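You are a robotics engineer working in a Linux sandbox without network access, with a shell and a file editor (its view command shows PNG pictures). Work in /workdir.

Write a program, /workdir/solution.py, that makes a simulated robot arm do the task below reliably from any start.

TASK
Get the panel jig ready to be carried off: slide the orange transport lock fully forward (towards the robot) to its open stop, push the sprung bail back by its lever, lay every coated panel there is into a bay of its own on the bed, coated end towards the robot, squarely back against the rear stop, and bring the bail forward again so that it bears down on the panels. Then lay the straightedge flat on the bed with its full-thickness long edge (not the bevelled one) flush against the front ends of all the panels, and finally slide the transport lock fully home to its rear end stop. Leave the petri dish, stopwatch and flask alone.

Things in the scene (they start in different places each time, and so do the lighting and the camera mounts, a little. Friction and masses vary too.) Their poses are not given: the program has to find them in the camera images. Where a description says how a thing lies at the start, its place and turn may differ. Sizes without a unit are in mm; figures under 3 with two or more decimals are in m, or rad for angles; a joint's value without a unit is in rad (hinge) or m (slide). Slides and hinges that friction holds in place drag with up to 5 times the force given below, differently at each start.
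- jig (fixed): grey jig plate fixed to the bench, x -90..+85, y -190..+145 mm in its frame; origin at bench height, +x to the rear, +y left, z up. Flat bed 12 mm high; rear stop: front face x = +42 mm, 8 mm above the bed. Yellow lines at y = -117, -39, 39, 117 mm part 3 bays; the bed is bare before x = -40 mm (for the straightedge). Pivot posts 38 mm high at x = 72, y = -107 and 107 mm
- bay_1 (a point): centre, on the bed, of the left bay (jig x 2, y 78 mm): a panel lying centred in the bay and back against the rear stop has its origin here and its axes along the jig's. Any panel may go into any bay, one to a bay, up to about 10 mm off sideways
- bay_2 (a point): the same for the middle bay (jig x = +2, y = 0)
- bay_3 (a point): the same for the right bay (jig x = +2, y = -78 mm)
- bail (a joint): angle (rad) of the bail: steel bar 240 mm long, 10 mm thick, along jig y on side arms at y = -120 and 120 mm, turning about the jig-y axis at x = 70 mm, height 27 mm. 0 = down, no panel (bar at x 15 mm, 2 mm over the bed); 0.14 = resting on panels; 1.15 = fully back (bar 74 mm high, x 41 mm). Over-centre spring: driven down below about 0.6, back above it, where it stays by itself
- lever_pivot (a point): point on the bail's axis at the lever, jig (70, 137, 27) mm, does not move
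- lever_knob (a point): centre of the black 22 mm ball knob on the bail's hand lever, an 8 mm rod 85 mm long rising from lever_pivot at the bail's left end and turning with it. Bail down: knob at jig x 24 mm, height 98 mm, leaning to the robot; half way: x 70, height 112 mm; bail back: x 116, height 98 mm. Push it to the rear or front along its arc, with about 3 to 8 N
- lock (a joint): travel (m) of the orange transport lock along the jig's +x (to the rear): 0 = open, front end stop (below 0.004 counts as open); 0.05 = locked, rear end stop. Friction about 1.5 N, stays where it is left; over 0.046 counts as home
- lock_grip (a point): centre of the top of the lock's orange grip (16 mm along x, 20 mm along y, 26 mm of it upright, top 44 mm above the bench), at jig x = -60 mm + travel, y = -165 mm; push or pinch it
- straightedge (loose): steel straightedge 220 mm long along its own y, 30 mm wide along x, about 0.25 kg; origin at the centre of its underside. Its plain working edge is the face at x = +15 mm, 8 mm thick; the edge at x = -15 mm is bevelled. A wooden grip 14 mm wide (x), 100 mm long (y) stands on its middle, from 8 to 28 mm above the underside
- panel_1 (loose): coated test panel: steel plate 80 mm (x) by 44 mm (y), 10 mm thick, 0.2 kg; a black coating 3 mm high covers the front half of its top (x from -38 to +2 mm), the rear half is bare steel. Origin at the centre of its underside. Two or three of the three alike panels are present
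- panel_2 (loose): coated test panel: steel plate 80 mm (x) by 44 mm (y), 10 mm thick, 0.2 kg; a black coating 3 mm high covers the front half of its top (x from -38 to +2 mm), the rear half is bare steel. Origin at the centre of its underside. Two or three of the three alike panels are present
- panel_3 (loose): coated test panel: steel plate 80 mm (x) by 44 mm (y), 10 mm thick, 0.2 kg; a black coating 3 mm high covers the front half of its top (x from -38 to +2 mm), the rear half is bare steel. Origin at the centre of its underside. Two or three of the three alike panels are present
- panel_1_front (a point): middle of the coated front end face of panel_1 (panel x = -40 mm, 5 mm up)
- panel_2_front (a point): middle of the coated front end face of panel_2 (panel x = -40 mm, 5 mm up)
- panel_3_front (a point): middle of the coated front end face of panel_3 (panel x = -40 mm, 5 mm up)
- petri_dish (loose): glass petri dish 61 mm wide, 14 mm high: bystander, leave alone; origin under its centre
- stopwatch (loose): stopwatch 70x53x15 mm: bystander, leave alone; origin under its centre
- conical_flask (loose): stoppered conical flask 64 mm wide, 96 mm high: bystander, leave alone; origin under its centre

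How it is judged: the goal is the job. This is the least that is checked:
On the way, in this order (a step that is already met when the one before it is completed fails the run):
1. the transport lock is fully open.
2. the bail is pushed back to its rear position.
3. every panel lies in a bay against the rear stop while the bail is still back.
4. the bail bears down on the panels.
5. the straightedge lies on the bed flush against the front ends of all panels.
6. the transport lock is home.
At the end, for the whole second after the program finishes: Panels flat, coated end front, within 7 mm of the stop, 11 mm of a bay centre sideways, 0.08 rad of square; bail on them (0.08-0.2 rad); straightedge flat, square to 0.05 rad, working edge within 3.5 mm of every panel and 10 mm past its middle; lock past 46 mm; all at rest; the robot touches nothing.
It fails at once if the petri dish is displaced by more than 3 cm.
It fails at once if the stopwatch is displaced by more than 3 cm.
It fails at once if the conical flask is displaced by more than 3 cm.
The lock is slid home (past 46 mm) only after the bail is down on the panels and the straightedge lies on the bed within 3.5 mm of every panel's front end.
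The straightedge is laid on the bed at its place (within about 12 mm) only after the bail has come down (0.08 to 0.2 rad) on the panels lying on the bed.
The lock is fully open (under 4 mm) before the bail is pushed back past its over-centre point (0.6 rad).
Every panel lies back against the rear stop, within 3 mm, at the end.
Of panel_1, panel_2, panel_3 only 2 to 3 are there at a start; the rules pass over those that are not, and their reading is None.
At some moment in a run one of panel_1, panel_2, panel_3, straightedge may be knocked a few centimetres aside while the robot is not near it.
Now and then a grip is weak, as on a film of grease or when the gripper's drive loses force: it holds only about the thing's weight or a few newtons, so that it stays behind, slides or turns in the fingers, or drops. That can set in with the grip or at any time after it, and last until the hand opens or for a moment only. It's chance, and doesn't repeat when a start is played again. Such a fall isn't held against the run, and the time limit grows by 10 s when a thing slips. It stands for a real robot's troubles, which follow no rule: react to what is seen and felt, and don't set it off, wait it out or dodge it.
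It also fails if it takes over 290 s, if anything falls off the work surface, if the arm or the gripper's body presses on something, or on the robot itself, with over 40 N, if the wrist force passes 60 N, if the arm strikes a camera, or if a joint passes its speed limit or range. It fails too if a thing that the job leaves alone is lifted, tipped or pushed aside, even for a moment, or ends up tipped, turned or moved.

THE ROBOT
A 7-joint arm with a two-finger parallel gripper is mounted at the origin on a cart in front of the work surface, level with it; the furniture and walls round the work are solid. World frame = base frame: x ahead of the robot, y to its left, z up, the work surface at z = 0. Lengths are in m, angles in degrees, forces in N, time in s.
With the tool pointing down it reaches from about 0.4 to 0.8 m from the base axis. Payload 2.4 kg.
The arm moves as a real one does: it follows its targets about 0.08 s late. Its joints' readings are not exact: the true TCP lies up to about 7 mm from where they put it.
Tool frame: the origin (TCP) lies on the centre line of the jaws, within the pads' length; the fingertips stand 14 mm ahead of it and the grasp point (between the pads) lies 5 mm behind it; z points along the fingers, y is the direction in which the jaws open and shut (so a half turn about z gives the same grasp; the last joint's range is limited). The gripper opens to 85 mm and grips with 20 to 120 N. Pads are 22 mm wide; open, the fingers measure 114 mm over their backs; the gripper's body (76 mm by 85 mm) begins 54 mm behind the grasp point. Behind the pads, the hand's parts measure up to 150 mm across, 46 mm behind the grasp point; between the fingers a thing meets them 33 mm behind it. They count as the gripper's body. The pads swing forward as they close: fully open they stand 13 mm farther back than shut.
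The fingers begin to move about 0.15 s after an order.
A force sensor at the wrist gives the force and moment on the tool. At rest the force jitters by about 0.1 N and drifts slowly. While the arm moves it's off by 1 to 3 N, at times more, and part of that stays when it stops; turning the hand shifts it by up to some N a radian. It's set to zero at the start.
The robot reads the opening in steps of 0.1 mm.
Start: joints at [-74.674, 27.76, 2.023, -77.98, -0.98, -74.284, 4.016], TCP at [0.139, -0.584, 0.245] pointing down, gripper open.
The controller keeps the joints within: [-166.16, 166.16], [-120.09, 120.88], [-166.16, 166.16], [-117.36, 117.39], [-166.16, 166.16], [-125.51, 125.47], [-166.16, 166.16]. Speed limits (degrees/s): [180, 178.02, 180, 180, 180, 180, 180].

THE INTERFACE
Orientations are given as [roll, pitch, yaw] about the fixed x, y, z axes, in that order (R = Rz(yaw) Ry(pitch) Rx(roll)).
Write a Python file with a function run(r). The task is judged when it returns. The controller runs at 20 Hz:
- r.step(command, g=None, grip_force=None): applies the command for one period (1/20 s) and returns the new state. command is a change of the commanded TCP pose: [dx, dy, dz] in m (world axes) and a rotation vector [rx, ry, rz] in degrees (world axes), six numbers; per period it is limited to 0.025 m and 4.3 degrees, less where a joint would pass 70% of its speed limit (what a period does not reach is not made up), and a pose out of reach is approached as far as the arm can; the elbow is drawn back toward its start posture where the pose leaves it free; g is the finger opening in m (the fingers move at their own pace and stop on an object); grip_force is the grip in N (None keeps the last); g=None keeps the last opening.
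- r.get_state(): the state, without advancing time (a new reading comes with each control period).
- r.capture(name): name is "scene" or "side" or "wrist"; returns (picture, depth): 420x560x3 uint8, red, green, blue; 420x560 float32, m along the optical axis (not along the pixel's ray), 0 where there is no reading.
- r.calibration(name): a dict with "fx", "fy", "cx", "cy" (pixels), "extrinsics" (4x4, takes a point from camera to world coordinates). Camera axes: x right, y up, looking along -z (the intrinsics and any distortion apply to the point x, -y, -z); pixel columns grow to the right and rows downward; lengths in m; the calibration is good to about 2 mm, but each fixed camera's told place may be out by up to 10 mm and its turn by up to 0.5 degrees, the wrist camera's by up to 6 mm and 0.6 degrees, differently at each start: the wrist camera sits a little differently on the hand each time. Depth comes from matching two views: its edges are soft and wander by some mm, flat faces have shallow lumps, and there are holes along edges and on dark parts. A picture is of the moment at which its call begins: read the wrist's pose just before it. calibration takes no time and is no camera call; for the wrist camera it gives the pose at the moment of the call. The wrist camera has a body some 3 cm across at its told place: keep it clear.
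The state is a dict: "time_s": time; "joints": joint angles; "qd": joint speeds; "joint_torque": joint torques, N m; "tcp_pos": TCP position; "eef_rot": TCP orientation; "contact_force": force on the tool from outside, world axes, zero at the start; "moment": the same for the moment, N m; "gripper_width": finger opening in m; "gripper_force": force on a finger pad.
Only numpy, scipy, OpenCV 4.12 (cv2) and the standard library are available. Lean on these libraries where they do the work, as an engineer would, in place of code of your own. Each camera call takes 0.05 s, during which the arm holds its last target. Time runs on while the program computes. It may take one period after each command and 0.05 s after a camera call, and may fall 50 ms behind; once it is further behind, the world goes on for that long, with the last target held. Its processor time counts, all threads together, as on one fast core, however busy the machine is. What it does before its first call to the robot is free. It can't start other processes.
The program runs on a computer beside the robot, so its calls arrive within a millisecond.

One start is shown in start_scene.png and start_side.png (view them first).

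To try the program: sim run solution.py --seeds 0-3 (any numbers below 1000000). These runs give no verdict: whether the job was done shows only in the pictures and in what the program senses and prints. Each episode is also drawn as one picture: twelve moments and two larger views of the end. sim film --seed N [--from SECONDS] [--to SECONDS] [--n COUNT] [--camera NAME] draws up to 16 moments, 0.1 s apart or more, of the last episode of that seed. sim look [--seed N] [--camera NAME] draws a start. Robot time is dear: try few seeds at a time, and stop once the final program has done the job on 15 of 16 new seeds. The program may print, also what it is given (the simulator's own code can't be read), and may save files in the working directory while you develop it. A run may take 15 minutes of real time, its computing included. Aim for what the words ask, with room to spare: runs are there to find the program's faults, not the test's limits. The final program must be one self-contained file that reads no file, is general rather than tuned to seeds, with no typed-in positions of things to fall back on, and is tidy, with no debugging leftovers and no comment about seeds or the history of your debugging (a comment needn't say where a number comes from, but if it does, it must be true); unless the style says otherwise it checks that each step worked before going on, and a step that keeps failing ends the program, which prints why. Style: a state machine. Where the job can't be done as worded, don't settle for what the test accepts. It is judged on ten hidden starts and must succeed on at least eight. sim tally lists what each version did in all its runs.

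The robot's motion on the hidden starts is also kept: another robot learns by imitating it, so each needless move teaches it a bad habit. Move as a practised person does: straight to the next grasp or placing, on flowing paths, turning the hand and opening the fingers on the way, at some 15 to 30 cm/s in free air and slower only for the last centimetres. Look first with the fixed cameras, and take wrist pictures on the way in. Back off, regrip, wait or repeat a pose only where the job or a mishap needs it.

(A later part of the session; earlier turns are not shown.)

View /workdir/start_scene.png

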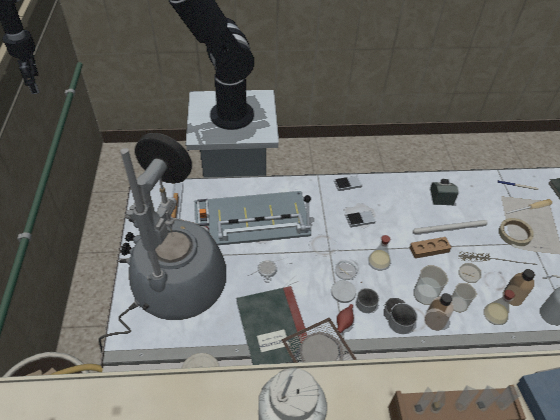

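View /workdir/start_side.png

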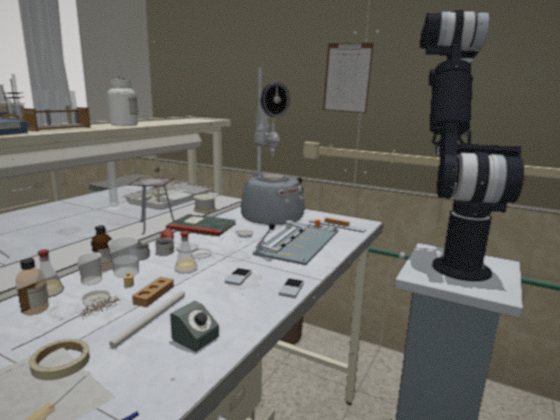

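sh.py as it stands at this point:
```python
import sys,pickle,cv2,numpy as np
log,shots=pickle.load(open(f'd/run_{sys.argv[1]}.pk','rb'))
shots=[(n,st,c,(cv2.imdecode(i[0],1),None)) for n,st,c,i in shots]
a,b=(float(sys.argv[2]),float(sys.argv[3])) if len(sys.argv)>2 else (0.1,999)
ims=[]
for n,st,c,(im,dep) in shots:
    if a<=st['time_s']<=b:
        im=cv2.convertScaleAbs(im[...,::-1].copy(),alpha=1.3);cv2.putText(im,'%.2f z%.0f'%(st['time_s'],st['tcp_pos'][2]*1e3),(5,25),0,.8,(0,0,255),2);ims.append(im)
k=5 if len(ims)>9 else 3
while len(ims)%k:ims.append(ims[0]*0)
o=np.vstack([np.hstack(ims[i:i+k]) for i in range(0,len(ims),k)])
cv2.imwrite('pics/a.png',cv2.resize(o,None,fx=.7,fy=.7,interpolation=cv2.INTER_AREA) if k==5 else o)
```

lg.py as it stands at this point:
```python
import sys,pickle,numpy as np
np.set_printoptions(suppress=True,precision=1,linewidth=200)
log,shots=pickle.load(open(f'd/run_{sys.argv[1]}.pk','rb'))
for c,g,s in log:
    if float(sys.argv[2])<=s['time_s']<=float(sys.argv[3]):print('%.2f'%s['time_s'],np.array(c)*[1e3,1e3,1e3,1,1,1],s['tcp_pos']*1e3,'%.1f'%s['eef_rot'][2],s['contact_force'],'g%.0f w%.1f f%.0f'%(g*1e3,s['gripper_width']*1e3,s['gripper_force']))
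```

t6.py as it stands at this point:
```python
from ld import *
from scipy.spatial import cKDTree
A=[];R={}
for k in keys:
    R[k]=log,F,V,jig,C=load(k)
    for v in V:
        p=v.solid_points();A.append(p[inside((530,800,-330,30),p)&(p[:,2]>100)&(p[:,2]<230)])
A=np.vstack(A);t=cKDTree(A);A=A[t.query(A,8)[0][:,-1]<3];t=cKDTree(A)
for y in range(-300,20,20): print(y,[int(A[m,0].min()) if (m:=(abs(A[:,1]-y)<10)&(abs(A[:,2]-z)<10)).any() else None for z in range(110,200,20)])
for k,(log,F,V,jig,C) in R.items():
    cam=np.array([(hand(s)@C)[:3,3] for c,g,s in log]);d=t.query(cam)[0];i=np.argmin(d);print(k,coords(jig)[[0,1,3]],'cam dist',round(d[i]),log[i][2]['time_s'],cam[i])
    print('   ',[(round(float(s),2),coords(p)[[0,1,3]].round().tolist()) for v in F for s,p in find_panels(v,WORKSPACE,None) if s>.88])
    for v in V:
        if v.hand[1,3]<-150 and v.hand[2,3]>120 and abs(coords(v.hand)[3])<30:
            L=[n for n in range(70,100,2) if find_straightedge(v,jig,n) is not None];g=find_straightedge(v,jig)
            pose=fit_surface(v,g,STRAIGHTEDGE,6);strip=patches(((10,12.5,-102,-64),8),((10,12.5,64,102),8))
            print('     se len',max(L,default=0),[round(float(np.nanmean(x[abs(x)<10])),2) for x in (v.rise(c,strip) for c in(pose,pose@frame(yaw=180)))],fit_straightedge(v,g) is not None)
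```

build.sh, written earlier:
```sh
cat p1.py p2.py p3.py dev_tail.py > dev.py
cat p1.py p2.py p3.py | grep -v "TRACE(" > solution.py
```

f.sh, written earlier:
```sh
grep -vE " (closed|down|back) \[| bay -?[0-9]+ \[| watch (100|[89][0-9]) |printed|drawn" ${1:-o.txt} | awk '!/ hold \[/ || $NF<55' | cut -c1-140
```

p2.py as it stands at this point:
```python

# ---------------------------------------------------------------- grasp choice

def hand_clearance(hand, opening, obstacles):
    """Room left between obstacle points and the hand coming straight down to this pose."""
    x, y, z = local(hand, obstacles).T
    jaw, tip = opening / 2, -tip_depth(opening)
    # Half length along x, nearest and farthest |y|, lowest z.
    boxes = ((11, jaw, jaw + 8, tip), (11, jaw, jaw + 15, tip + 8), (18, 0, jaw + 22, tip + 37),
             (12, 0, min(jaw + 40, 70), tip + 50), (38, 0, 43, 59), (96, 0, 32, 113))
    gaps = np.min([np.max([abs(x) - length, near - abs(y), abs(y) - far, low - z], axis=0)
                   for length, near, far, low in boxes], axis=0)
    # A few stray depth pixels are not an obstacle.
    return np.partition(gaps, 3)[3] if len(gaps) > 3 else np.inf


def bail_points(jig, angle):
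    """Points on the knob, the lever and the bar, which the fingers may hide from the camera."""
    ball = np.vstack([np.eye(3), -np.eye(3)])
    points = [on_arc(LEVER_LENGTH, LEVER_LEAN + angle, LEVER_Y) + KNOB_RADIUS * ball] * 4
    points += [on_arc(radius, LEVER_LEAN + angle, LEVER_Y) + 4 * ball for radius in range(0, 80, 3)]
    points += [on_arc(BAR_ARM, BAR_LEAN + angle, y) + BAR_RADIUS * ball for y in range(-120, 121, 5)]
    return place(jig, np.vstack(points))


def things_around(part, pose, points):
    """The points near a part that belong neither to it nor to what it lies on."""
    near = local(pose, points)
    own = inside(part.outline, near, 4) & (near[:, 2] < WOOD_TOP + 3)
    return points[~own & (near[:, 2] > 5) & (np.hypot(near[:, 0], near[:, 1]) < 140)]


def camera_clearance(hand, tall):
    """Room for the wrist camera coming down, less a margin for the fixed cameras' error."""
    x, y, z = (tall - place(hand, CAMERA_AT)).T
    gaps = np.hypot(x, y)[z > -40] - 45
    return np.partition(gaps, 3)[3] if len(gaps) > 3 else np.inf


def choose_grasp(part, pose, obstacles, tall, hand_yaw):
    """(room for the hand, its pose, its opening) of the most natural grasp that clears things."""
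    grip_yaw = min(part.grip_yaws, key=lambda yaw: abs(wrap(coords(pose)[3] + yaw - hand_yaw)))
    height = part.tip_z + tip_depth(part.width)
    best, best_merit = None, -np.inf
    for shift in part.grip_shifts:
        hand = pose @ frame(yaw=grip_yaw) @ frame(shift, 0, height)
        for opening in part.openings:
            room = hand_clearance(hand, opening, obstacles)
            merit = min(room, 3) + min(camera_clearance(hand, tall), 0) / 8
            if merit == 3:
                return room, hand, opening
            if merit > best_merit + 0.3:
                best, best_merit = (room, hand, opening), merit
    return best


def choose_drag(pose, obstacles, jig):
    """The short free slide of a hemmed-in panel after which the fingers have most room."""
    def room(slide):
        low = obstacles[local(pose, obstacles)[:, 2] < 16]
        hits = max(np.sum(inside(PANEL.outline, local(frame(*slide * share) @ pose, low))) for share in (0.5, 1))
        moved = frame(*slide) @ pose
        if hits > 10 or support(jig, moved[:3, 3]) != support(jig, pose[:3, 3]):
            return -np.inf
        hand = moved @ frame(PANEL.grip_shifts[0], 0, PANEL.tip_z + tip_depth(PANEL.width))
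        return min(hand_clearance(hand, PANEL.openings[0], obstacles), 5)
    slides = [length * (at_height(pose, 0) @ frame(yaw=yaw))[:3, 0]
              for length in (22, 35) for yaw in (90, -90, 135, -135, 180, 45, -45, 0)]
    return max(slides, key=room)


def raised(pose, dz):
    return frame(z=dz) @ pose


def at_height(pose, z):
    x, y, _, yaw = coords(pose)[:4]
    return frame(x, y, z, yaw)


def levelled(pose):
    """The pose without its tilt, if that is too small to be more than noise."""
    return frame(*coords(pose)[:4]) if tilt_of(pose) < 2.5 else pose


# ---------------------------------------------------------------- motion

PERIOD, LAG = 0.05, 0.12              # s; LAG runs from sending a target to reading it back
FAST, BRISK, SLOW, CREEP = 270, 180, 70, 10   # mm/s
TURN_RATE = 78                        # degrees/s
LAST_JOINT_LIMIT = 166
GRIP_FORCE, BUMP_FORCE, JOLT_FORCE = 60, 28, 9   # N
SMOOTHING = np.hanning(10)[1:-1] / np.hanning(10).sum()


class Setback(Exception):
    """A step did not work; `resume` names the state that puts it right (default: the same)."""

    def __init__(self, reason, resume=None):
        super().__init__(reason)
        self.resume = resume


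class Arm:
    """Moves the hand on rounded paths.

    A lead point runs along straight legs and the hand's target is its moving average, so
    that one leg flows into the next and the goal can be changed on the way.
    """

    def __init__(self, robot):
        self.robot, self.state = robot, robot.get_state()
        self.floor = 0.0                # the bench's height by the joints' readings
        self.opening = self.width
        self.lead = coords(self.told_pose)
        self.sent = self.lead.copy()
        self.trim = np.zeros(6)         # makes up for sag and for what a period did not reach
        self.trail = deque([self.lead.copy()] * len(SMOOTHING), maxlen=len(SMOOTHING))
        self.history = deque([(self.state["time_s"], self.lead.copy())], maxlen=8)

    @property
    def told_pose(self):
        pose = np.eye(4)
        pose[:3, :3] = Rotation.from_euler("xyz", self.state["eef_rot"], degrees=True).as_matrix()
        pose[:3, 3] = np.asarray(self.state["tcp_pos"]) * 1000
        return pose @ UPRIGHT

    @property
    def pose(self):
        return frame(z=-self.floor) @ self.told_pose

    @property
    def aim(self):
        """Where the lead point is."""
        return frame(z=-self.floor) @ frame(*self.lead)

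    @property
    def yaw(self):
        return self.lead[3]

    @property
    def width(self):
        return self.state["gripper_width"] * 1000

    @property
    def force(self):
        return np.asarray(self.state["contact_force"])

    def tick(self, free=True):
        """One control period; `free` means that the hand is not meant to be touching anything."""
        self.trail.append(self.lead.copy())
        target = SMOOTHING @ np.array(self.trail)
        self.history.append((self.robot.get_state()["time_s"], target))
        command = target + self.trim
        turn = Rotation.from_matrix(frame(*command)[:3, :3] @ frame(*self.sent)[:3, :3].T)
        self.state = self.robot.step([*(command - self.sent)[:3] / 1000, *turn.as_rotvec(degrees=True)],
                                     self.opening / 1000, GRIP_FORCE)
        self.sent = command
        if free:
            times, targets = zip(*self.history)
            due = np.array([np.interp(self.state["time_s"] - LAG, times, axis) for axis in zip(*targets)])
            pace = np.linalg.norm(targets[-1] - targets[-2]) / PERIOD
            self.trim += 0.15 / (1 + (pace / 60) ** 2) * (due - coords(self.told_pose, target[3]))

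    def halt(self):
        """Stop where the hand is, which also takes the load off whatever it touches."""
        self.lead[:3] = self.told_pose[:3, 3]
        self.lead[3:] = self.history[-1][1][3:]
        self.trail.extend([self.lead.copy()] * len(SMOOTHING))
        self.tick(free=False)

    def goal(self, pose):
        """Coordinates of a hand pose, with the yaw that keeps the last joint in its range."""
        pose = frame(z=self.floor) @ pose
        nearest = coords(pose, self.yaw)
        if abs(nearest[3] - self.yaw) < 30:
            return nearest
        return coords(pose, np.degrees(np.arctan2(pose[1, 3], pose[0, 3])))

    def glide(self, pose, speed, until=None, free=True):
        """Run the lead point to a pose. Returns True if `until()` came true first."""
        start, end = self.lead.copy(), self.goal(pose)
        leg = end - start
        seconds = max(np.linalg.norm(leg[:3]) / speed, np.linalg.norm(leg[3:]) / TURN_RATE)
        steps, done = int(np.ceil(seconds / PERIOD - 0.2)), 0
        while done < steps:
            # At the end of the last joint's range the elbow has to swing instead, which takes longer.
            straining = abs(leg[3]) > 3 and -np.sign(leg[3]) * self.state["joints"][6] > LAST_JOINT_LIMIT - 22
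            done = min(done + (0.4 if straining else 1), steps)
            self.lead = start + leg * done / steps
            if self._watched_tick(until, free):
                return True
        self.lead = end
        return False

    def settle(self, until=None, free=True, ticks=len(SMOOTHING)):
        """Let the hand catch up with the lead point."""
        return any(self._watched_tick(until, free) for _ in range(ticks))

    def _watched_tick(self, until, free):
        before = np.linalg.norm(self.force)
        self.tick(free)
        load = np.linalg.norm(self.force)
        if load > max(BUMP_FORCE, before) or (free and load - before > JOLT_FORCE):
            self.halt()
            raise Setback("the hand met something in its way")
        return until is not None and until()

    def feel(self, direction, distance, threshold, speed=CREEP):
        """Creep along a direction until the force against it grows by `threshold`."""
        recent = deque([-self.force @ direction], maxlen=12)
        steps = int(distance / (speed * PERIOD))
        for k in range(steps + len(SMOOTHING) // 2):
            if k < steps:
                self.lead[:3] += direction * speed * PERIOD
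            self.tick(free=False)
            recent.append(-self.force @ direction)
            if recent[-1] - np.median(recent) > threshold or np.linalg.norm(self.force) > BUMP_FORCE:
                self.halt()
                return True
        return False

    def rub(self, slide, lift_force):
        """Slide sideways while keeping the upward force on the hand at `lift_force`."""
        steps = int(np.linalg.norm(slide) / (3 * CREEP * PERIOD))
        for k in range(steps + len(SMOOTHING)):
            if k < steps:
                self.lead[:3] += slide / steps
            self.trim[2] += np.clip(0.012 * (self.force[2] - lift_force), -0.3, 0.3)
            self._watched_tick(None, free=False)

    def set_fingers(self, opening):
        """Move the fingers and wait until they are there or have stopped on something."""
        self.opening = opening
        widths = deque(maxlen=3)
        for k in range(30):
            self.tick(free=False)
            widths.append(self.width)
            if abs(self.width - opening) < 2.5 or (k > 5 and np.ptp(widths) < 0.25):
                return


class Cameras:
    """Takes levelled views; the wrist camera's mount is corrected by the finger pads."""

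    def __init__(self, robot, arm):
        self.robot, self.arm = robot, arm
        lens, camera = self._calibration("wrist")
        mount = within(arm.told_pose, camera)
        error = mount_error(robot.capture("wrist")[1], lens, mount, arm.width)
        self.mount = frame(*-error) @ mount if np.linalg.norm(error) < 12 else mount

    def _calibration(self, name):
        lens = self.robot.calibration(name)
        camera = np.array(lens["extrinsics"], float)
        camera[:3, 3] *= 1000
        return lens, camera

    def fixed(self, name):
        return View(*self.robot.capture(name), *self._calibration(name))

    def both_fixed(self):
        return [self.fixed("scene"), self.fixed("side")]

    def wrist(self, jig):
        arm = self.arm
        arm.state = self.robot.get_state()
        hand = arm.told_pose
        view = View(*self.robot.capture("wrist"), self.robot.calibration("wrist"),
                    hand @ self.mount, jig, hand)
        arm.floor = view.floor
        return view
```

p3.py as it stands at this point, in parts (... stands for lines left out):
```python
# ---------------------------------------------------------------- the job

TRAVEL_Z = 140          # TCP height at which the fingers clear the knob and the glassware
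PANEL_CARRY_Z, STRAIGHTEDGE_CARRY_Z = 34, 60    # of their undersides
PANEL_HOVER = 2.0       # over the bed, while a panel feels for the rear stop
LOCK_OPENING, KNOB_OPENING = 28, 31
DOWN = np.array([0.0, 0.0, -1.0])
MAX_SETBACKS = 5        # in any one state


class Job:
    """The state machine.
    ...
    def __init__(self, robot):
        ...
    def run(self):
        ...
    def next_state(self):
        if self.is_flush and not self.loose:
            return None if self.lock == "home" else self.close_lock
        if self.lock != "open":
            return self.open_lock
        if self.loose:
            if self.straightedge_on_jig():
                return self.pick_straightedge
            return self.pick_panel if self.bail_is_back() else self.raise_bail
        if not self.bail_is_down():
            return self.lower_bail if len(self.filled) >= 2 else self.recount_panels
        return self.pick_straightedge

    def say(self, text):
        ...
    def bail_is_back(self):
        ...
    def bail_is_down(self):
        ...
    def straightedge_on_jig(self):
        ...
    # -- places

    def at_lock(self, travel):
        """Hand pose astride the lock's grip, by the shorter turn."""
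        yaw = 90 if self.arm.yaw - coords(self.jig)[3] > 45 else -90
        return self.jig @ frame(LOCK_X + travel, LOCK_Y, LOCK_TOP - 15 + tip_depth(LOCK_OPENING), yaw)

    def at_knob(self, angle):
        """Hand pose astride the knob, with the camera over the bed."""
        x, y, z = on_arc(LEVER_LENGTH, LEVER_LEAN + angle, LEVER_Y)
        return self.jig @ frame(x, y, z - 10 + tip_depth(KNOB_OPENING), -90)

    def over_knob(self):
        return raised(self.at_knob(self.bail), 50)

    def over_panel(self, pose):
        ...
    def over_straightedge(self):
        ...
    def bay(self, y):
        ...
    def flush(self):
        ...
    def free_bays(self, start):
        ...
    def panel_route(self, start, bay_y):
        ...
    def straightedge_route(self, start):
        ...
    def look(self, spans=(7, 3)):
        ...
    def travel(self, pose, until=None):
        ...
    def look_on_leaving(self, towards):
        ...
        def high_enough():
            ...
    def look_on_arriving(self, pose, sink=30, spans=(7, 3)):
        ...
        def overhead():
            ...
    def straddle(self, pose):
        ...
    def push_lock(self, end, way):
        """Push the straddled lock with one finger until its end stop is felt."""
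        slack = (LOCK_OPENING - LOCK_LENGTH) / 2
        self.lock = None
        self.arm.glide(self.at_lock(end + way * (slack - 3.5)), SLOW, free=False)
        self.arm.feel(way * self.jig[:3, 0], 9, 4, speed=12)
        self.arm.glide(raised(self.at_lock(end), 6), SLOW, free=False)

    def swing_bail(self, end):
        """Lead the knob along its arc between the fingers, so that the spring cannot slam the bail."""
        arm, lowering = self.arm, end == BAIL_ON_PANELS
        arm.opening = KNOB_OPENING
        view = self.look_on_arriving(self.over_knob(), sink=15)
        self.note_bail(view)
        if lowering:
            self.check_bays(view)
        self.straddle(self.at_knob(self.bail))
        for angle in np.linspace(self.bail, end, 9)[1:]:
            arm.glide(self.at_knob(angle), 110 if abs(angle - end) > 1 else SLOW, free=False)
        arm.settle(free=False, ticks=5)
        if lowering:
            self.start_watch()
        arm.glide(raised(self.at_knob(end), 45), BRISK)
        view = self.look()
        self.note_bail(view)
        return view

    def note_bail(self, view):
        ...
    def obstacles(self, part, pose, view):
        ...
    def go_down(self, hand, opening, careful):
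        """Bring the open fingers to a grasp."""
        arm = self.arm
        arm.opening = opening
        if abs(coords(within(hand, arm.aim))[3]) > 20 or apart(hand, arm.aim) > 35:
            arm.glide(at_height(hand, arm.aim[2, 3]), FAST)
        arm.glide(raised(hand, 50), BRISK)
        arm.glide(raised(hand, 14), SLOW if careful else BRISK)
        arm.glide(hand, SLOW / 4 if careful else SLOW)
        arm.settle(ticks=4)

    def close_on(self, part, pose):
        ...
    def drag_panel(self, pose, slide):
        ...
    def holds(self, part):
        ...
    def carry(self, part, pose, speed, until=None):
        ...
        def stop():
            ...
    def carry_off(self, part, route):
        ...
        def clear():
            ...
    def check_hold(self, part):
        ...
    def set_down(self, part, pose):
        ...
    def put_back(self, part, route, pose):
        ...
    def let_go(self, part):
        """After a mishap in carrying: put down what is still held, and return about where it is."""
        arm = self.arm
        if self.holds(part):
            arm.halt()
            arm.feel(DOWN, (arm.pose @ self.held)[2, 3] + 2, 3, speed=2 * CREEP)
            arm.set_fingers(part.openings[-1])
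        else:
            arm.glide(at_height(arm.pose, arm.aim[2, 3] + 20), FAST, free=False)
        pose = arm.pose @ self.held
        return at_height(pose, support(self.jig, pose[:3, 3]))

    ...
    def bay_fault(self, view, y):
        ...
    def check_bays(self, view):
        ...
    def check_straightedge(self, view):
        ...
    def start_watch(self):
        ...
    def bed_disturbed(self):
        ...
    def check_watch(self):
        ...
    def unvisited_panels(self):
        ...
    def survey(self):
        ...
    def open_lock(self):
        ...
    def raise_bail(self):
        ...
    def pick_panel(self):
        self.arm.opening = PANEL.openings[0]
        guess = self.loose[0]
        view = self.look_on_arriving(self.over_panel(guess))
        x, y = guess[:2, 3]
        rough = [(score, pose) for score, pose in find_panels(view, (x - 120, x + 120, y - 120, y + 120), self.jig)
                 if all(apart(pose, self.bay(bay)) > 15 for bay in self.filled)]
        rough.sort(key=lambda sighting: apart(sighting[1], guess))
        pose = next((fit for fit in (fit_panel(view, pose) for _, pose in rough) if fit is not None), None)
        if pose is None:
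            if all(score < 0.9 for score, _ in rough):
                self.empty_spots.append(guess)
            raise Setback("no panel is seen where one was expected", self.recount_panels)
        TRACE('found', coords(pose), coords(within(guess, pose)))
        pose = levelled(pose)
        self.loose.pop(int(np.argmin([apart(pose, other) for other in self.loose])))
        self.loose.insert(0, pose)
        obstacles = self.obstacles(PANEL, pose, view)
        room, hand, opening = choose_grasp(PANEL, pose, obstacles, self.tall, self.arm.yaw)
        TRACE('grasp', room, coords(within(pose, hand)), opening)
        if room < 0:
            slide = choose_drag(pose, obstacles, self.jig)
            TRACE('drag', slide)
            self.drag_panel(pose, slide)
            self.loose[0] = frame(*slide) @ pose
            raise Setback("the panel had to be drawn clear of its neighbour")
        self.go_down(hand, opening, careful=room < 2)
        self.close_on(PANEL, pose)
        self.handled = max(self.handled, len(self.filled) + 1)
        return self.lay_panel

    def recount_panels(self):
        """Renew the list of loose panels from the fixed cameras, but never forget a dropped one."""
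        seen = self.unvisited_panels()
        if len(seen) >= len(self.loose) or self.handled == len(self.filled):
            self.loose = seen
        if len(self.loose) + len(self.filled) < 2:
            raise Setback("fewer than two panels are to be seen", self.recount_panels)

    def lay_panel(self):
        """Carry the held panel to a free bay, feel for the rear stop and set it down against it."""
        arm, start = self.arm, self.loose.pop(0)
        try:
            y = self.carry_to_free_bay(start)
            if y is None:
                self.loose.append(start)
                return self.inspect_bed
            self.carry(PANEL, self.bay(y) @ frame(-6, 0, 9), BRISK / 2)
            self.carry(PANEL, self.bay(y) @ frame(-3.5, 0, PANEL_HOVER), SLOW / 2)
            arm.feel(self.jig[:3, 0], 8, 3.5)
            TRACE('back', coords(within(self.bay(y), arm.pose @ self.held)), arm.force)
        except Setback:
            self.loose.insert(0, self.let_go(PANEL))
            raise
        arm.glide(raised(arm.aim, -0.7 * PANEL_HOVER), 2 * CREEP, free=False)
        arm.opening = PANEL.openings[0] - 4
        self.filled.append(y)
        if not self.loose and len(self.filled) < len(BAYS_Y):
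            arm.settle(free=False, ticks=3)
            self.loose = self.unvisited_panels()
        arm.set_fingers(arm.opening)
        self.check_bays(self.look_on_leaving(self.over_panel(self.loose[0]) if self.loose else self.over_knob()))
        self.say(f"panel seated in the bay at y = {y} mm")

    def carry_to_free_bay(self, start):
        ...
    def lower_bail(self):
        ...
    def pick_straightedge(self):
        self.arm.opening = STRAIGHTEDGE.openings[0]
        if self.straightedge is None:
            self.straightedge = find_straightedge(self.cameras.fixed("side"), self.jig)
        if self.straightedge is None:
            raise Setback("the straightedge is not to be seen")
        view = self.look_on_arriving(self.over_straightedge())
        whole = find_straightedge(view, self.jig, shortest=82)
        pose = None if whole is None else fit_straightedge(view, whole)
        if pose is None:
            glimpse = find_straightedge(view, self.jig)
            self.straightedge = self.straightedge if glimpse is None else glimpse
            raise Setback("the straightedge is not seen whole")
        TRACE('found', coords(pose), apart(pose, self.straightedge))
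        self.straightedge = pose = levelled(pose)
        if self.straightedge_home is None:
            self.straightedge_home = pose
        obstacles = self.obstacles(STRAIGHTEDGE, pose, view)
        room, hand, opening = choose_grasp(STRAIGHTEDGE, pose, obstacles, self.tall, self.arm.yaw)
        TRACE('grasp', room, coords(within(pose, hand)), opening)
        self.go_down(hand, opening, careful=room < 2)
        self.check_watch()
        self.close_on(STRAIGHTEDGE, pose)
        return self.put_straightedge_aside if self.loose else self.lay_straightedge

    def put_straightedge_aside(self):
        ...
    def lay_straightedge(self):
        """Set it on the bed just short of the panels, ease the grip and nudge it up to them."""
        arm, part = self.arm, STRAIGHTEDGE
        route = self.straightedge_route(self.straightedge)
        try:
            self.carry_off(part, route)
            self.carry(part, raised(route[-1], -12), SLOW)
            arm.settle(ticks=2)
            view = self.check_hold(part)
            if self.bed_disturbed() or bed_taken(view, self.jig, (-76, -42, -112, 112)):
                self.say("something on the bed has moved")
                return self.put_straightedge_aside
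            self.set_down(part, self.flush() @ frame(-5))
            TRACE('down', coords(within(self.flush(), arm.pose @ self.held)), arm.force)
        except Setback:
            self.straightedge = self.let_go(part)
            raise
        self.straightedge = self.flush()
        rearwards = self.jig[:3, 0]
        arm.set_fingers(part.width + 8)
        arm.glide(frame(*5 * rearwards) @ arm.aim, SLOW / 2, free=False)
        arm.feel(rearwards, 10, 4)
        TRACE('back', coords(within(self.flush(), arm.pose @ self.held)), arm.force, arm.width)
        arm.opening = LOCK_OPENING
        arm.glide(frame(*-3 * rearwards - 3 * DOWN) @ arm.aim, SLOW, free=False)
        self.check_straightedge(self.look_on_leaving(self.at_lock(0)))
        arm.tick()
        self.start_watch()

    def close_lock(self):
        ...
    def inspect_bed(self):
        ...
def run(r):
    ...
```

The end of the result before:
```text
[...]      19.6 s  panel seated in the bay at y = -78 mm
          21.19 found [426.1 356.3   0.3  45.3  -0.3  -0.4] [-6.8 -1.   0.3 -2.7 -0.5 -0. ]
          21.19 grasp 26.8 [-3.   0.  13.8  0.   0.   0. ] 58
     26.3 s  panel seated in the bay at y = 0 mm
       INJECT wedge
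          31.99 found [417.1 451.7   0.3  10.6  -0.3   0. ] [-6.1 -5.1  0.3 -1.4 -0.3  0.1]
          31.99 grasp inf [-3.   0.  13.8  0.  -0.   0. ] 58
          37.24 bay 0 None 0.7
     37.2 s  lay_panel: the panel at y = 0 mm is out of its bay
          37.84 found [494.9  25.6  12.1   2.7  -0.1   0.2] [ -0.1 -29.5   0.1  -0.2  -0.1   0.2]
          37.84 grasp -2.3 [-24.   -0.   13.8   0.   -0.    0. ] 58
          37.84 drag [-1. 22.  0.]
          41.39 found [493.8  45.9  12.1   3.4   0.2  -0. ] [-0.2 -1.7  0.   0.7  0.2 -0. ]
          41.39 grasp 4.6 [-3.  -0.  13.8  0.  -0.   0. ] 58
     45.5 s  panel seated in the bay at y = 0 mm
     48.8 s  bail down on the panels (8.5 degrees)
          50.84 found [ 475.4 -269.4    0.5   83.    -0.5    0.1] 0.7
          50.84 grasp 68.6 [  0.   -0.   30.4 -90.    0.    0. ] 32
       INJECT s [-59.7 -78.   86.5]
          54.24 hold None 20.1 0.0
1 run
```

```bash
cd /workdir; python3 sh.py 18631 48.8 50.2; cp pics/a.png pics/c0.png; python3 sh.py 13153 44.3 45.7; cp pics/a.png pics/c1.png;  python3 -c "
import cv2,numpy as np
cv2.imwrite('pics/b.png',np.vstack([cv2.imread(f'pics/{n}.png') for n in ('c0','c1')]))"; sim film --seed 12 --from 53.6 --to 56.1 --n 9 --camera wrist; python3 lg.py 18631 0 99 | awk '{print}' | python3 -c "
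import sys,re
for l in sys.stdin:
    f=[float(x) for x in re.findall(r'\[([^\]]*)\]',l)[2].split()]
    if sum(x*x for x in f)>20**2: print(l,end='')"
```

View /workdir/pics/b.png

```text
picture: /workdir/pics/part_5_12.png
8.02 [ 3.9 -0.3  1.1  0.   0.   0. ] [524.3 130.9 109.8] -93.9 [-12.8   2.6  16. ] g31 w31.0 f7
18.02 [0. 0. 0. 0. 0. 0.] [459.   88.3  24.8] 42.9 [-1.1 -2.5 25.3] g0 w42.2 f60
27.07 [ 0.  0. -1.  0.  0.  0.] [448.8 -66.2  24.8] -3.0 [-5.3  3.4 41.6] g0 w0.0 f21
27.12 [0.1 0.1 2.  0.  0.  0. ] [448.8 -66.2  24.8] -3.0 [-5.6  3.3 39.2] g0 w0.0 f20
27.32 [0. 0. 0. 0. 0. 0.] [448.9 -66.5  25. ] -3.0 [-1.1 -6.  22.4] g52 w5.7 f11
27.37 [0. 0. 0. 0. 0. 0.] [449.1 -67.   25.1] -3.0 [ -0.9 -10.1  20. ] g52 w13.1 f10
29.77 [0. 0. 0. 0. 0. 0.] [443.9  -4.3  25.5] -3.1 [-1.3 -0.  20. ] g0 w42.2 f59
```

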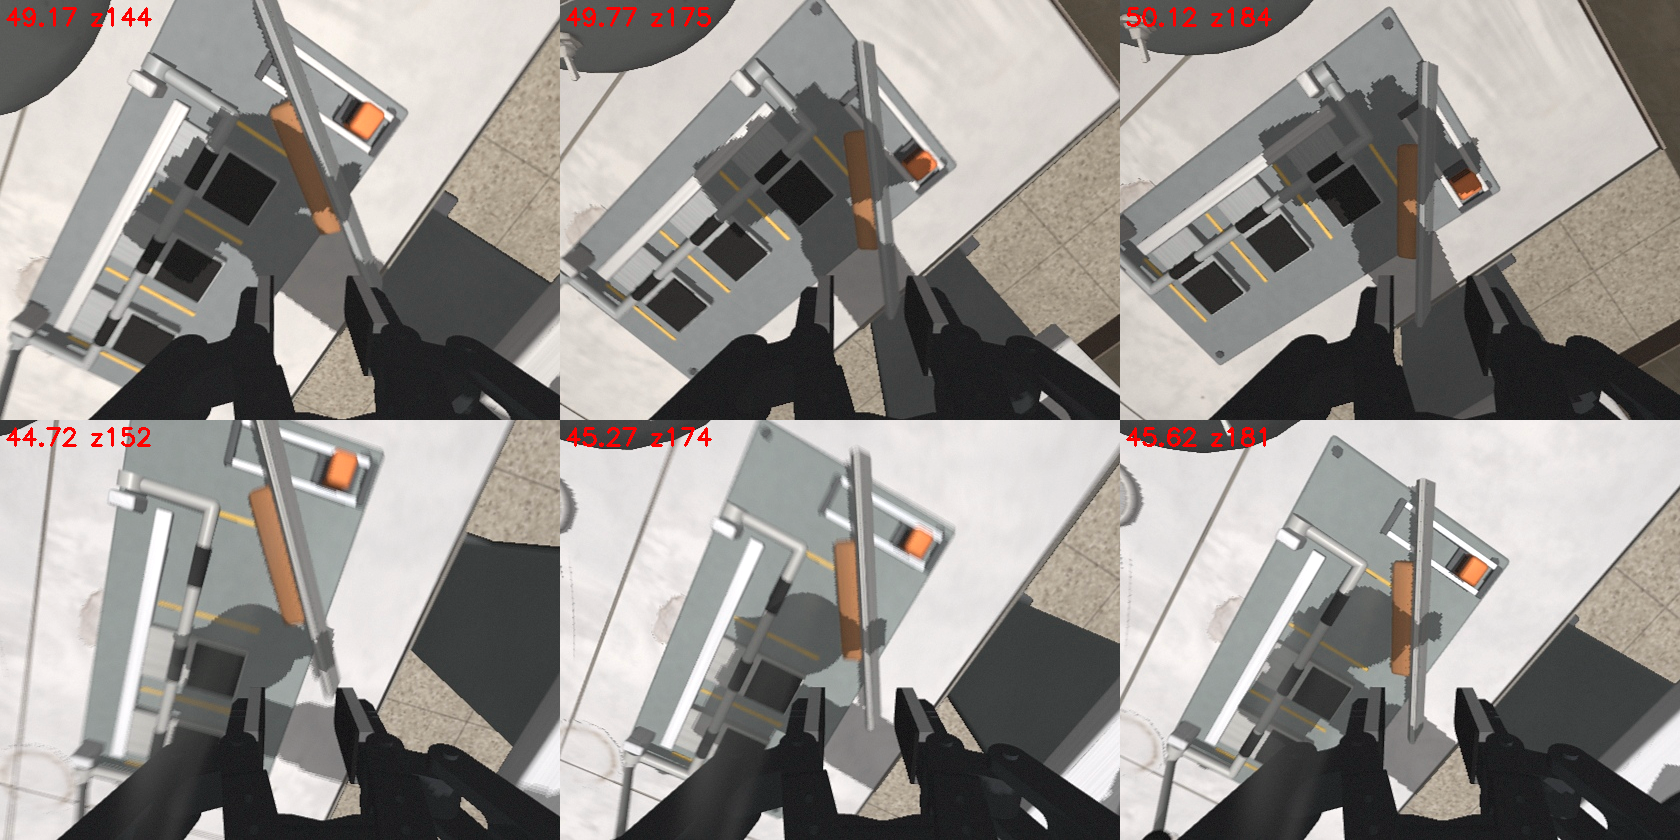

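```bash
cd /workdir; cat > pk.py <<'E'
import pickle,glob,numpy as np,sys
for f in sorted(glob.glob('d/run_*')):
    log,_=pickle.load(open(f,'rb'))
    F=np.array([s['contact_force'] for c,g,s in log]);g=np.array([g for c,g,s in log])*1e3;t=np.array([s['time_s'] for c,g_,s in log]);n=np.linalg.norm(F,axis=1);z=np.array([s['tcp_pos'][2] for c,g_,s in log])
    o=[]
    for name,m in(('lever up',(g>30.5)&(g<33.5)&(t<12)&(z>.08)),('lever dn',(g>30.5)&(g<33.5)&(t>12)&(z>.08)),('lock',abs(g-28)<.1),('grip',g==0)):
        i=np.argmax(n*m);o.append(f'{name} {t[i]:.1f} {F[i].round()}')
    print(f[6:11],*o)
E
python3 pk.py; python3 lg.py 18631 7.6 9.2 | cut -d']' -f2-
```

```text
03321 lever up 8.4 [-13.  -1.  16.] lever dn 47.9 [5. 1. 6.] lock 5.3 [ 9. -0. -9.] grip 55.8 [-3.  3. 29.]
12177 lever up 8.3 [-11.  -0.  10.] lever dn 34.1 [4. 0. 4.] lock 5.3 [12. -2. -9.] grip 12.1 [-2.  1. 14.]
13153 lever up 8.3 [-14.  -1.  16.] lever dn 38.2 [6. 1. 6.] lock 5.2 [10.  1.  3.] grip 30.1 [-6.  3. 38.]
18631 lever up 8.0 [-13.   3.  16.] lever dn 42.8 [ 5. -2.  5.] lock 5.0 [11. -1. -5.] grip 27.1 [-5.  3. 42.]
20681 lever up 8.2 [-14.  -1.  15.] lever dn 36.4 [5. 2. 5.] lock 5.2 [ 10.  -1. -10.] grip 41.1 [ 2.  3. 14.]
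39573 lever up 8.0 [-14.   1.  15.] lever dn 25.9 [ 5. -1.  6.] lock 4.9 [  9.  -1. -10.] grip 38.7 [-2.  0. 20.]
40786 lever up 8.5 [-11.  -1.  10.] lever dn 26.0 [ 5. -1.  5.] lock 38.7 [-12.   0.  10.] grip 30.3 [ 1.  0. 13.]
41971 lever up 8.3 [-11.  -1.  11.] lever dn 29.3 [5. 1. 4.] lock 44.1 [-10.   1.   8.] grip 35.8 [-1.  0. 18.]
82618 lever up 8.0 [-12.   2.  12.] lever dn 32.6 [ 7. -2.  6.] lock 5.0 [ 11.  -1. -11.] grip 42.0 [-0.  2. 14.]
91931 lever up 8.1 [-10.  -1.  10.] lever dn 25.0 [ 6. -0.  4.] lock 5.0 [10. -2. -9.] grip 11.9 [-3.  1. 17.]
 [508.4 131.4 102.6] -93.9 [ 0.4  0.4 -0.1] g31 w31.0 f0
 [508.4 131.4 101.4] -93.9 [0.4 0.1 0.3] g31 w31.0 f0
 [508.5 131.2 100.8] -93.9 [-0.2 -0.1 -0.5] g31 w31.0 f0
 [509.8 131.5 101.2] -93.9 [-0.1  0.1 -0.6] g31 w31.0 f0
 [512.1 131.8 102.6] -93.8 [-0.8  0.1 -1.9] g31 w31.0 f1
 [514.5 131.6 104.2] -93.8 [-4.1  0.5 -0.6] g31 w31.0 f2
 [517.5 131.3 106. ] -93.9 [-7.7  2.1  5.2] g31 w31.0 f4
 [520.9 131.1 107.9] -93.9 [-11.    2.9  10.5] g31 w31.0 f6
 [524.3 130.9 109.8] -93.9 [-12.8   2.6  16. ] g31 w31.0 f7
 [528.5 130.7 111.2] -93.9 [-8.9  0.6  9.9] g31 w31.0 f5
 [533.3 130.4 112.3] -94.0 [-6.7  0.9  7.9] g31 w31.0 f3
 [537.8 130.  113. ] -94.0 [-5.1  1.1  6.2] g31 w31.0 f3
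 [542.2 129.6 113.6] -94.0 [-4.1  0.3  4.2] g31 w31.0 f2
 [546.5 129.3 113.9] -94.0 [-3.5  0.8  3.5] g31 w31.0 f2
 [550.8 128.9 114.1] -94.0 [-2.9  0.2  2.6] g31 w31.0 f1
 [555.1 128.6 114. ] -94.0 [-2.1  0.3  2.4] g31 w31.0 f1
 [559.3 128.3 113.7] -94.0 [-1.3  0.2  1.4] g31 w31.0 f1
 [563.4 128.  113.2] -93.9 [-0.8  0.1  0.9] g31 w31.0 f1
 [567.4 127.7 112.5] -93.9 [-0.3 -0.2  0.5] g31 w31.0 f0
 [571.4 127.3 111.7] -93.9 [-0.   0.3  0.4] g31 w31.0 f0
 [575.3 127.  110.8] -93.9 [ 0.3  0.2 -0. ] g31 w31.0 f0
 [579.2 126.7 109.6] -93.9 [-0.2  0.   0.2] g31 w31.0 f0
 [582.8 126.4 108.4] -93.9 [-0.3 -0.2  0.1] g31 w31.0 f0
 [586.3 126.2 107. ] -93.9 [ 0.1  0.5 -0.1] g31 w31.0 f0
 [589.7 126.  105.5] -93.9 [ 1.5  0.1 -1.4] g31 w31.0 f0
 [592.8 125.8 104. ] -93.9 [ 1.6  0.  -1.8] g31 w31.0 f1
 [595.2 125.6 102.6] -93.9 [ 0.4  0.1 -0.4] g31 w31.0 f0
 [597.  125.4 101.4] -93.9 [ 0.5 -0.1 -0. ] g31 w31.0 f0
 [598.5 125.4 100.6] -93.9 [ 0.2 -0.  -0. ] g31 w31.0 f0
 [599.4 125.3 100. ] -93.9 [ 0.3  0.2 -0.1] g31 w31.0 f0
 [599.8 125.3 100. ] -93.9 [ 0.3  0.1 -0.2] g31 w31.0 f0
 [599.7 125.3 100.4] -93.9 [ 0.4  0.3 -0.5] g31 w31.0 f0
```

```bash
cd /workdir; python3 - <<'E'
s=open('p2.py').read()
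s=s.replace('''    def feel(self, direction, distance, threshold, speed=CREEP):
        """Creep along a direction until the force against it grows by `threshold`."""
''','''    def feel(self, direction, distance, threshold, until=None):
        """Creep along a direction; True once the force against it has grown by `threshold`."""
''').replace("steps = int(distance / (speed * PERIOD))","steps = int(distance / (CREEP * PERIOD))").replace("self.lead[:3] += direction * speed * PERIOD","self.lead[:3] += direction * CREEP * PERIOD")
s=s.replace('''                self.halt()
                return True
        return False

    def rub''','''                self.halt()
                return True
            if until is not None and until():
                break
        return False

    def rub''')
open('p2.py','w').write(s)
s=open('p3.py').read()
s=s.replace(", 9, 4, speed=12)",", 9, 4)").replace("KNOB_OPENING = 28, 31","KNOB_OPENING = 28, 32")
s=s.replace('''    def at_knob(self, angle):
        """Hand pose astride the knob, with the camera over the bed."""''','''    def at_knob(self, angle, depth=13):
        """Hand pose with the fingertips `depth` below the knob's centre and the camera over the bed."""''').replace("z - 10 + tip_depth","z - depth + tip_depth").replace("raised(self.at_knob(self.bail), 50)","raised(self.at_knob(self.bail), 53)")
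s=s.replace('''        for angle in np.linspace(self.bail, end, 9)[1:]:
            arm.glide(self.at_knob(angle), 110 if abs(angle - end) > 1 else SLOW, free=False)
''','''        # The pushing pad climbs a little faster than the knob, so that friction helps it up.
        depths = (10.5, 8, 6, 5, 5, 6, 7, 8)
        for angle, depth in zip(np.linspace(self.bail, end, len(depths) + 1)[1:], depths):
            arm.glide(self.at_knob(angle, depth), SLOW if angle == end else 1.6 * SLOW, free=False)
''').replace("raised(self.at_knob(end), 45), BRISK","raised(self.at_knob(end), 50), BRISK")
s=s.replace('''            arm.feel(DOWN, (arm.pose @ self.held)[2, 3] + 2, 3, speed=2 * CREEP)
            arm.set_fingers(part.openings[-1])
        else:
            arm.glide(at_height(arm.pose, arm.aim[2, 3] + 20), FAST, free=False)
        pose = arm.pose @ self.held
''','''            arm.feel(DOWN, (arm.pose @ self.held)[2, 3] + 2, 3, until=lambda: not self.holds(part))
        if self.holds(part):
            arm.set_fingers(part.openings[-1])
        pose = arm.pose @ self.held
''')
s=s.replace('''            TRACE('back', coords(within(self.bay(y), arm.pose @ self.held)), arm.force)
''','''            TRACE('back', coords(within(self.bay(y), arm.pose @ self.held)), arm.force)
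            arm.glide(raised(arm.aim, -0.7 * PANEL_HOVER), 2 * CREEP, free=False)
''').replace('''        arm.glide(raised(arm.aim, -0.7 * PANEL_HOVER), 2 * CREEP, free=False)
        arm.opening''','''        arm.opening''')
s=s.replace("return self.lower_bail if len(self.filled) >= 2 else self.recount_panels","return self.lower_bail if len(self.filled) >= max(2, self.handled) else self.recount_panels")
s=s.replace('''        if len(self.loose) + len(self.filled) < 2:
            raise Setback("fewer than two panels are to be seen", self.recount_panels)''','''        if len(self.loose) + len(self.filled) < max(2, self.handled):
            raise Setback("a panel is missing", self.recount_panels)''')
s=s.replace('''        arm.glide(frame(*5 * rearwards) @ arm.aim, SLOW / 2, free=False)
''','''        nudge_z = BED_Z + part.tip_z + tip_depth(part.width)
        arm.glide(at_height(frame(*5 * rearwards) @ arm.aim, nudge_z), SLOW / 2, free=False)
''')
s=s.replace('"the straightedge is not seen whole"','"the straightedge is not seen lying whole and right way up"')
s=s.replace("(x - 120, x + 120, y - 120, y + 120)","(x - 150, x + 150, y - 150, y + 150)")
open('p3.py','w').write(s)
E
sh build.sh; rm d/run_*; sed -i 's/|printed|drawn/|printed|drawn, pic/' f.sh; sim run dev.py --seeds 11-14 > o.txt; sh f.sh; python3 pk.py; python3 t6.py | grep "cam dist"
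```

```text
seed 11: ran (41.14 s, 0.44 s of it while the program computed)
  peaks (forces smoothed over 0.04 s; joint_speed as a share of its limit): {'wrist_N': 17.52, 'joint_speed': 0.54}
    KEY 39573
      0.0 s  found the jig and 2 panels
      5.6 s  lock open (0.6 mm)
      9.2 s  bail back (65.5 degrees)
          10.91 found [404.7 235.2   0.4  35.1   0.1   0. ] [ 7.8 10.9  0.4 11.1  0.1 -0. ]
          10.91 grasp 43.1 [-3.  -0.  13.8  0.  -0.   0. ] 58
     16.2 s  panel seated in the bay at y = -78 mm
          18.16 found [518.2 379.9   0.3 -30.8   0.1  -0. ] [-0.2 10.8  0.3 -6.8  0.1  0. ]
          18.16 grasp 43.9 [-3.   0.  13.8  0.  -0.   0. ] 58
     23.5 s  panel seated in the bay at y = 78 mm
     26.8 s  bail down on the panels (8.5 degrees)
          28.51 found [ 567.  -265.9    0.3   81.    -0.2    0. ] 55.9
          28.51 grasp 12.9 [  0.   32.   30.4 -90.    0.    0. ] 32
          35.31 edge [-0.1  0.7  0.2 -0.  -0.  -0.5]
     35.3 s  straightedge flush (widest gap 0.1 mm)
     39.6 s  lock home (50.2 mm)
     39.6 s  the jig is ready to be carried off
seed 12: ran (51.13 s, 0.57 s of it while the program computed)
  peaks (forces smoothed over 0.04 s; joint_speed as a share of its limit): {'wrist_N': 14.21, 'joint_speed': 0.53}
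    KEY 03321
      0.0 s  found the jig and 3 panels
      6.2 s  lock open (0.8 mm)
      9.8 s  bail back (65.5 degrees)
          13.48 found [537.2 296.6   0.2 177.1  -0.4  -0. ] [ 4.8 -6.6  0.2 -2.9  0.4  0. ]
          13.48 grasp 26.2 [-3.   0.  13.8  0.   0.  -0. ] 58
     19.7 s  panel seated in the bay at y = -78 mm
          21.33 found [426.2 356.2   0.3  45.   -0.2  -0.2] [-6.9 -1.1  0.3 -3.  -0.3  0.1]
          21.33 grasp 27.1 [-3.   0.  13.8  0.  -0.   0. ] 58
     26.4 s  panel seated in the bay at y = 0 mm
          28.13 found [416.9 451.8   0.3  10.9   0.    0.1] [-6.3 -5.   0.3 -1.1  0.   0.1]
          28.13 grasp inf [-3.   0.  13.8  0.  -0.   0. ] 58
     33.3 s  panel seated in the bay at y = 78 mm
     36.6 s  bail down on the panels (8.5 degrees)
          38.63 found [ 475.2 -269.4    0.5   82.9   -0.4    0.1] 0.7
          38.63 grasp 67.7 [  0.   -0.   30.4 -90.    0.    0. ] 32
          45.13 edge [ 0.1 -0.4  0.3 -0.1  0.   0.5]
     45.1 s  straightedge flush (widest gap -0.1 mm)
     49.3 s  lock home (50.8 mm)
     49.3 s  the jig is ready to be carried off
seed 13: ran (44.53 s, 0.53 s of it while the program computed)
  peaks (forces smoothed over 0.04 s; joint_speed as a share of its limit): {'wrist_N': 15.43, 'joint_speed': 0.51}
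    KEY 82618
      0.0 s  found the jig and 2 panels
      5.8 s  lock open (0.5 mm)
      9.4 s  bail back (65.5 degrees)
          12.88 found [393.1 310.8   0.3 160.2   0.1  -0. ] [ 6.4 -2.4  0.3  4.2 -0.1 -0. ]
          12.88 grasp inf [-3.  -0.  13.8  0.   0.  -0. ] 58
     19.0 s  panel seated in the bay at y = -78 mm
          21.23 found [431.1 482.6   0.3 -37.6   0.1   0. ] [-10.7   2.9   0.3  -1.6   0.1   0.1]
          21.23 grasp 54.0 [-3.   0.  13.8  0.  -0.   0. ] 58
     27.0 s  panel seated in the bay at y = 78 mm
     30.2 s  bail down on the panels (8.5 degrees)
          32.08 found [ 452.6 -284.     0.3   90.8   -0.2    0. ] 2.1
          32.08 grasp 43.4 [  0.   -0.   30.4 -90.    0.    0. ] 32
          38.63 edge [ 0.2  0.2  0.2 -0.   0.   0.3]
     38.6 s  straightedge flush (widest gap -0.2 mm)
     42.9 s  lock home (50.2 mm)
     42.9 s  the jig is ready to be carried off
seed 14: ran (47.18 s, 0.57 s of it while the program computed)
  peaks (forces smoothed over 0.04 s; joint_speed as a share of its limit): {'wrist_N': 17.19, 'joint_speed': 0.52}
    KEY 41971
      0.0 s  found the jig and 2 panels
      6.2 s  lock open (0.6 mm)
      9.8 s  bail back (65.5 degrees)
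          13.72 found [ 499.5  300.5    0.2 -163.4   -0.2   -0. ] [ 6.7  0.1  0.2  4.6  0.2 -0. ]
          13.72 grasp 38.6 [-3.  -0.  13.8  0.   0.  -0. ] 58
          15.47 hold [-0.4  0.1 -2.3 -0.5  0.1 -0.3] 43.2 25.6
     15.6 s  lay_panel: the panel slipped out of the fingers
          16.27 found [ 496.2  301.3    0.1 -164.5   -0.1   -0. ] [-0.1 -0.2  0.1  2.5  0.1  0. ]
          16.27 grasp 40.1 [-3.   0.  13.8  0.   0.  -0. ] 58
     22.9 s  panel seated in the bay at y = -78 mm
          24.23 found [646.3 216.4   0.2  52.6  -0.1  -0. ] [-7.3  9.4  0.2 -7.4 -0.   0.1]
          24.23 grasp 3.5 [-3.  -0.  13.8  0.   0.   0. ] 58
     29.8 s  panel seated in the bay at y = 78 mm
     33.1 s  bail down on the panels (8.5 degrees)
          34.87 found [ 448.9 -193.     0.3   90.3   -0.9   -0. ] 2.1
          34.87 grasp 23.9 [  0.   -0.   30.4 -90.    0.    0. ] 32
          41.32 edge [ 0.2 -0.6  0.2 -0.1  0.   0.8]
     41.3 s  straightedge flush (widest gap -0.1 mm)
          43.02 watch 69 69
     45.6 s  lock home (50.3 mm)
          45.72 watch 69 69
     45.6 s  the jig is ready to be carried off
4 run
03321 lever up 8.8 [-5.  0.  4.] lever dn 35.8 [ 3. -0.  3.] lock 5.5 [ 11.  -0. -11.] grip 22.6 [-0.  0. 15.]
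39573 lever up 8.2 [-4.  1.  4.] lever dn 25.7 [ 3.  1. -2.] lock 4.9 [ 8. -0. -8.] grip 33.3 [-1.  1. 18.]
41971 lever up 8.8 [-5. -1.  4.] lever dn 32.0 [ 4.  1. -3.] lock 44.7 [-11.   1.  10.] grip 36.2 [-1.  0. 18.]
82618 lever up 8.4 [-5.  3.  5.] lever dn 29.1 [ 3.  1. -3.] lock 5.1 [ 11.  -1. -10.] grip 36.7 [-1.  2. 15.]
03321 [492.7  54.    2.9] cam dist 77 19.1333 [572.   -5.1 149.3]
39573 [461.3 -29.8  -1.8] cam dist 47 29.8083 [ 620.1 -257.8  159.9]
41971 [472.   55.8  -0.2] cam dist 67 36.2167 [ 529.9 -175.8  157.5]
82618 [479.1 -11.5  -5.5] cam dist 58 18.4333 [552.4 -78.3 149.3]
```

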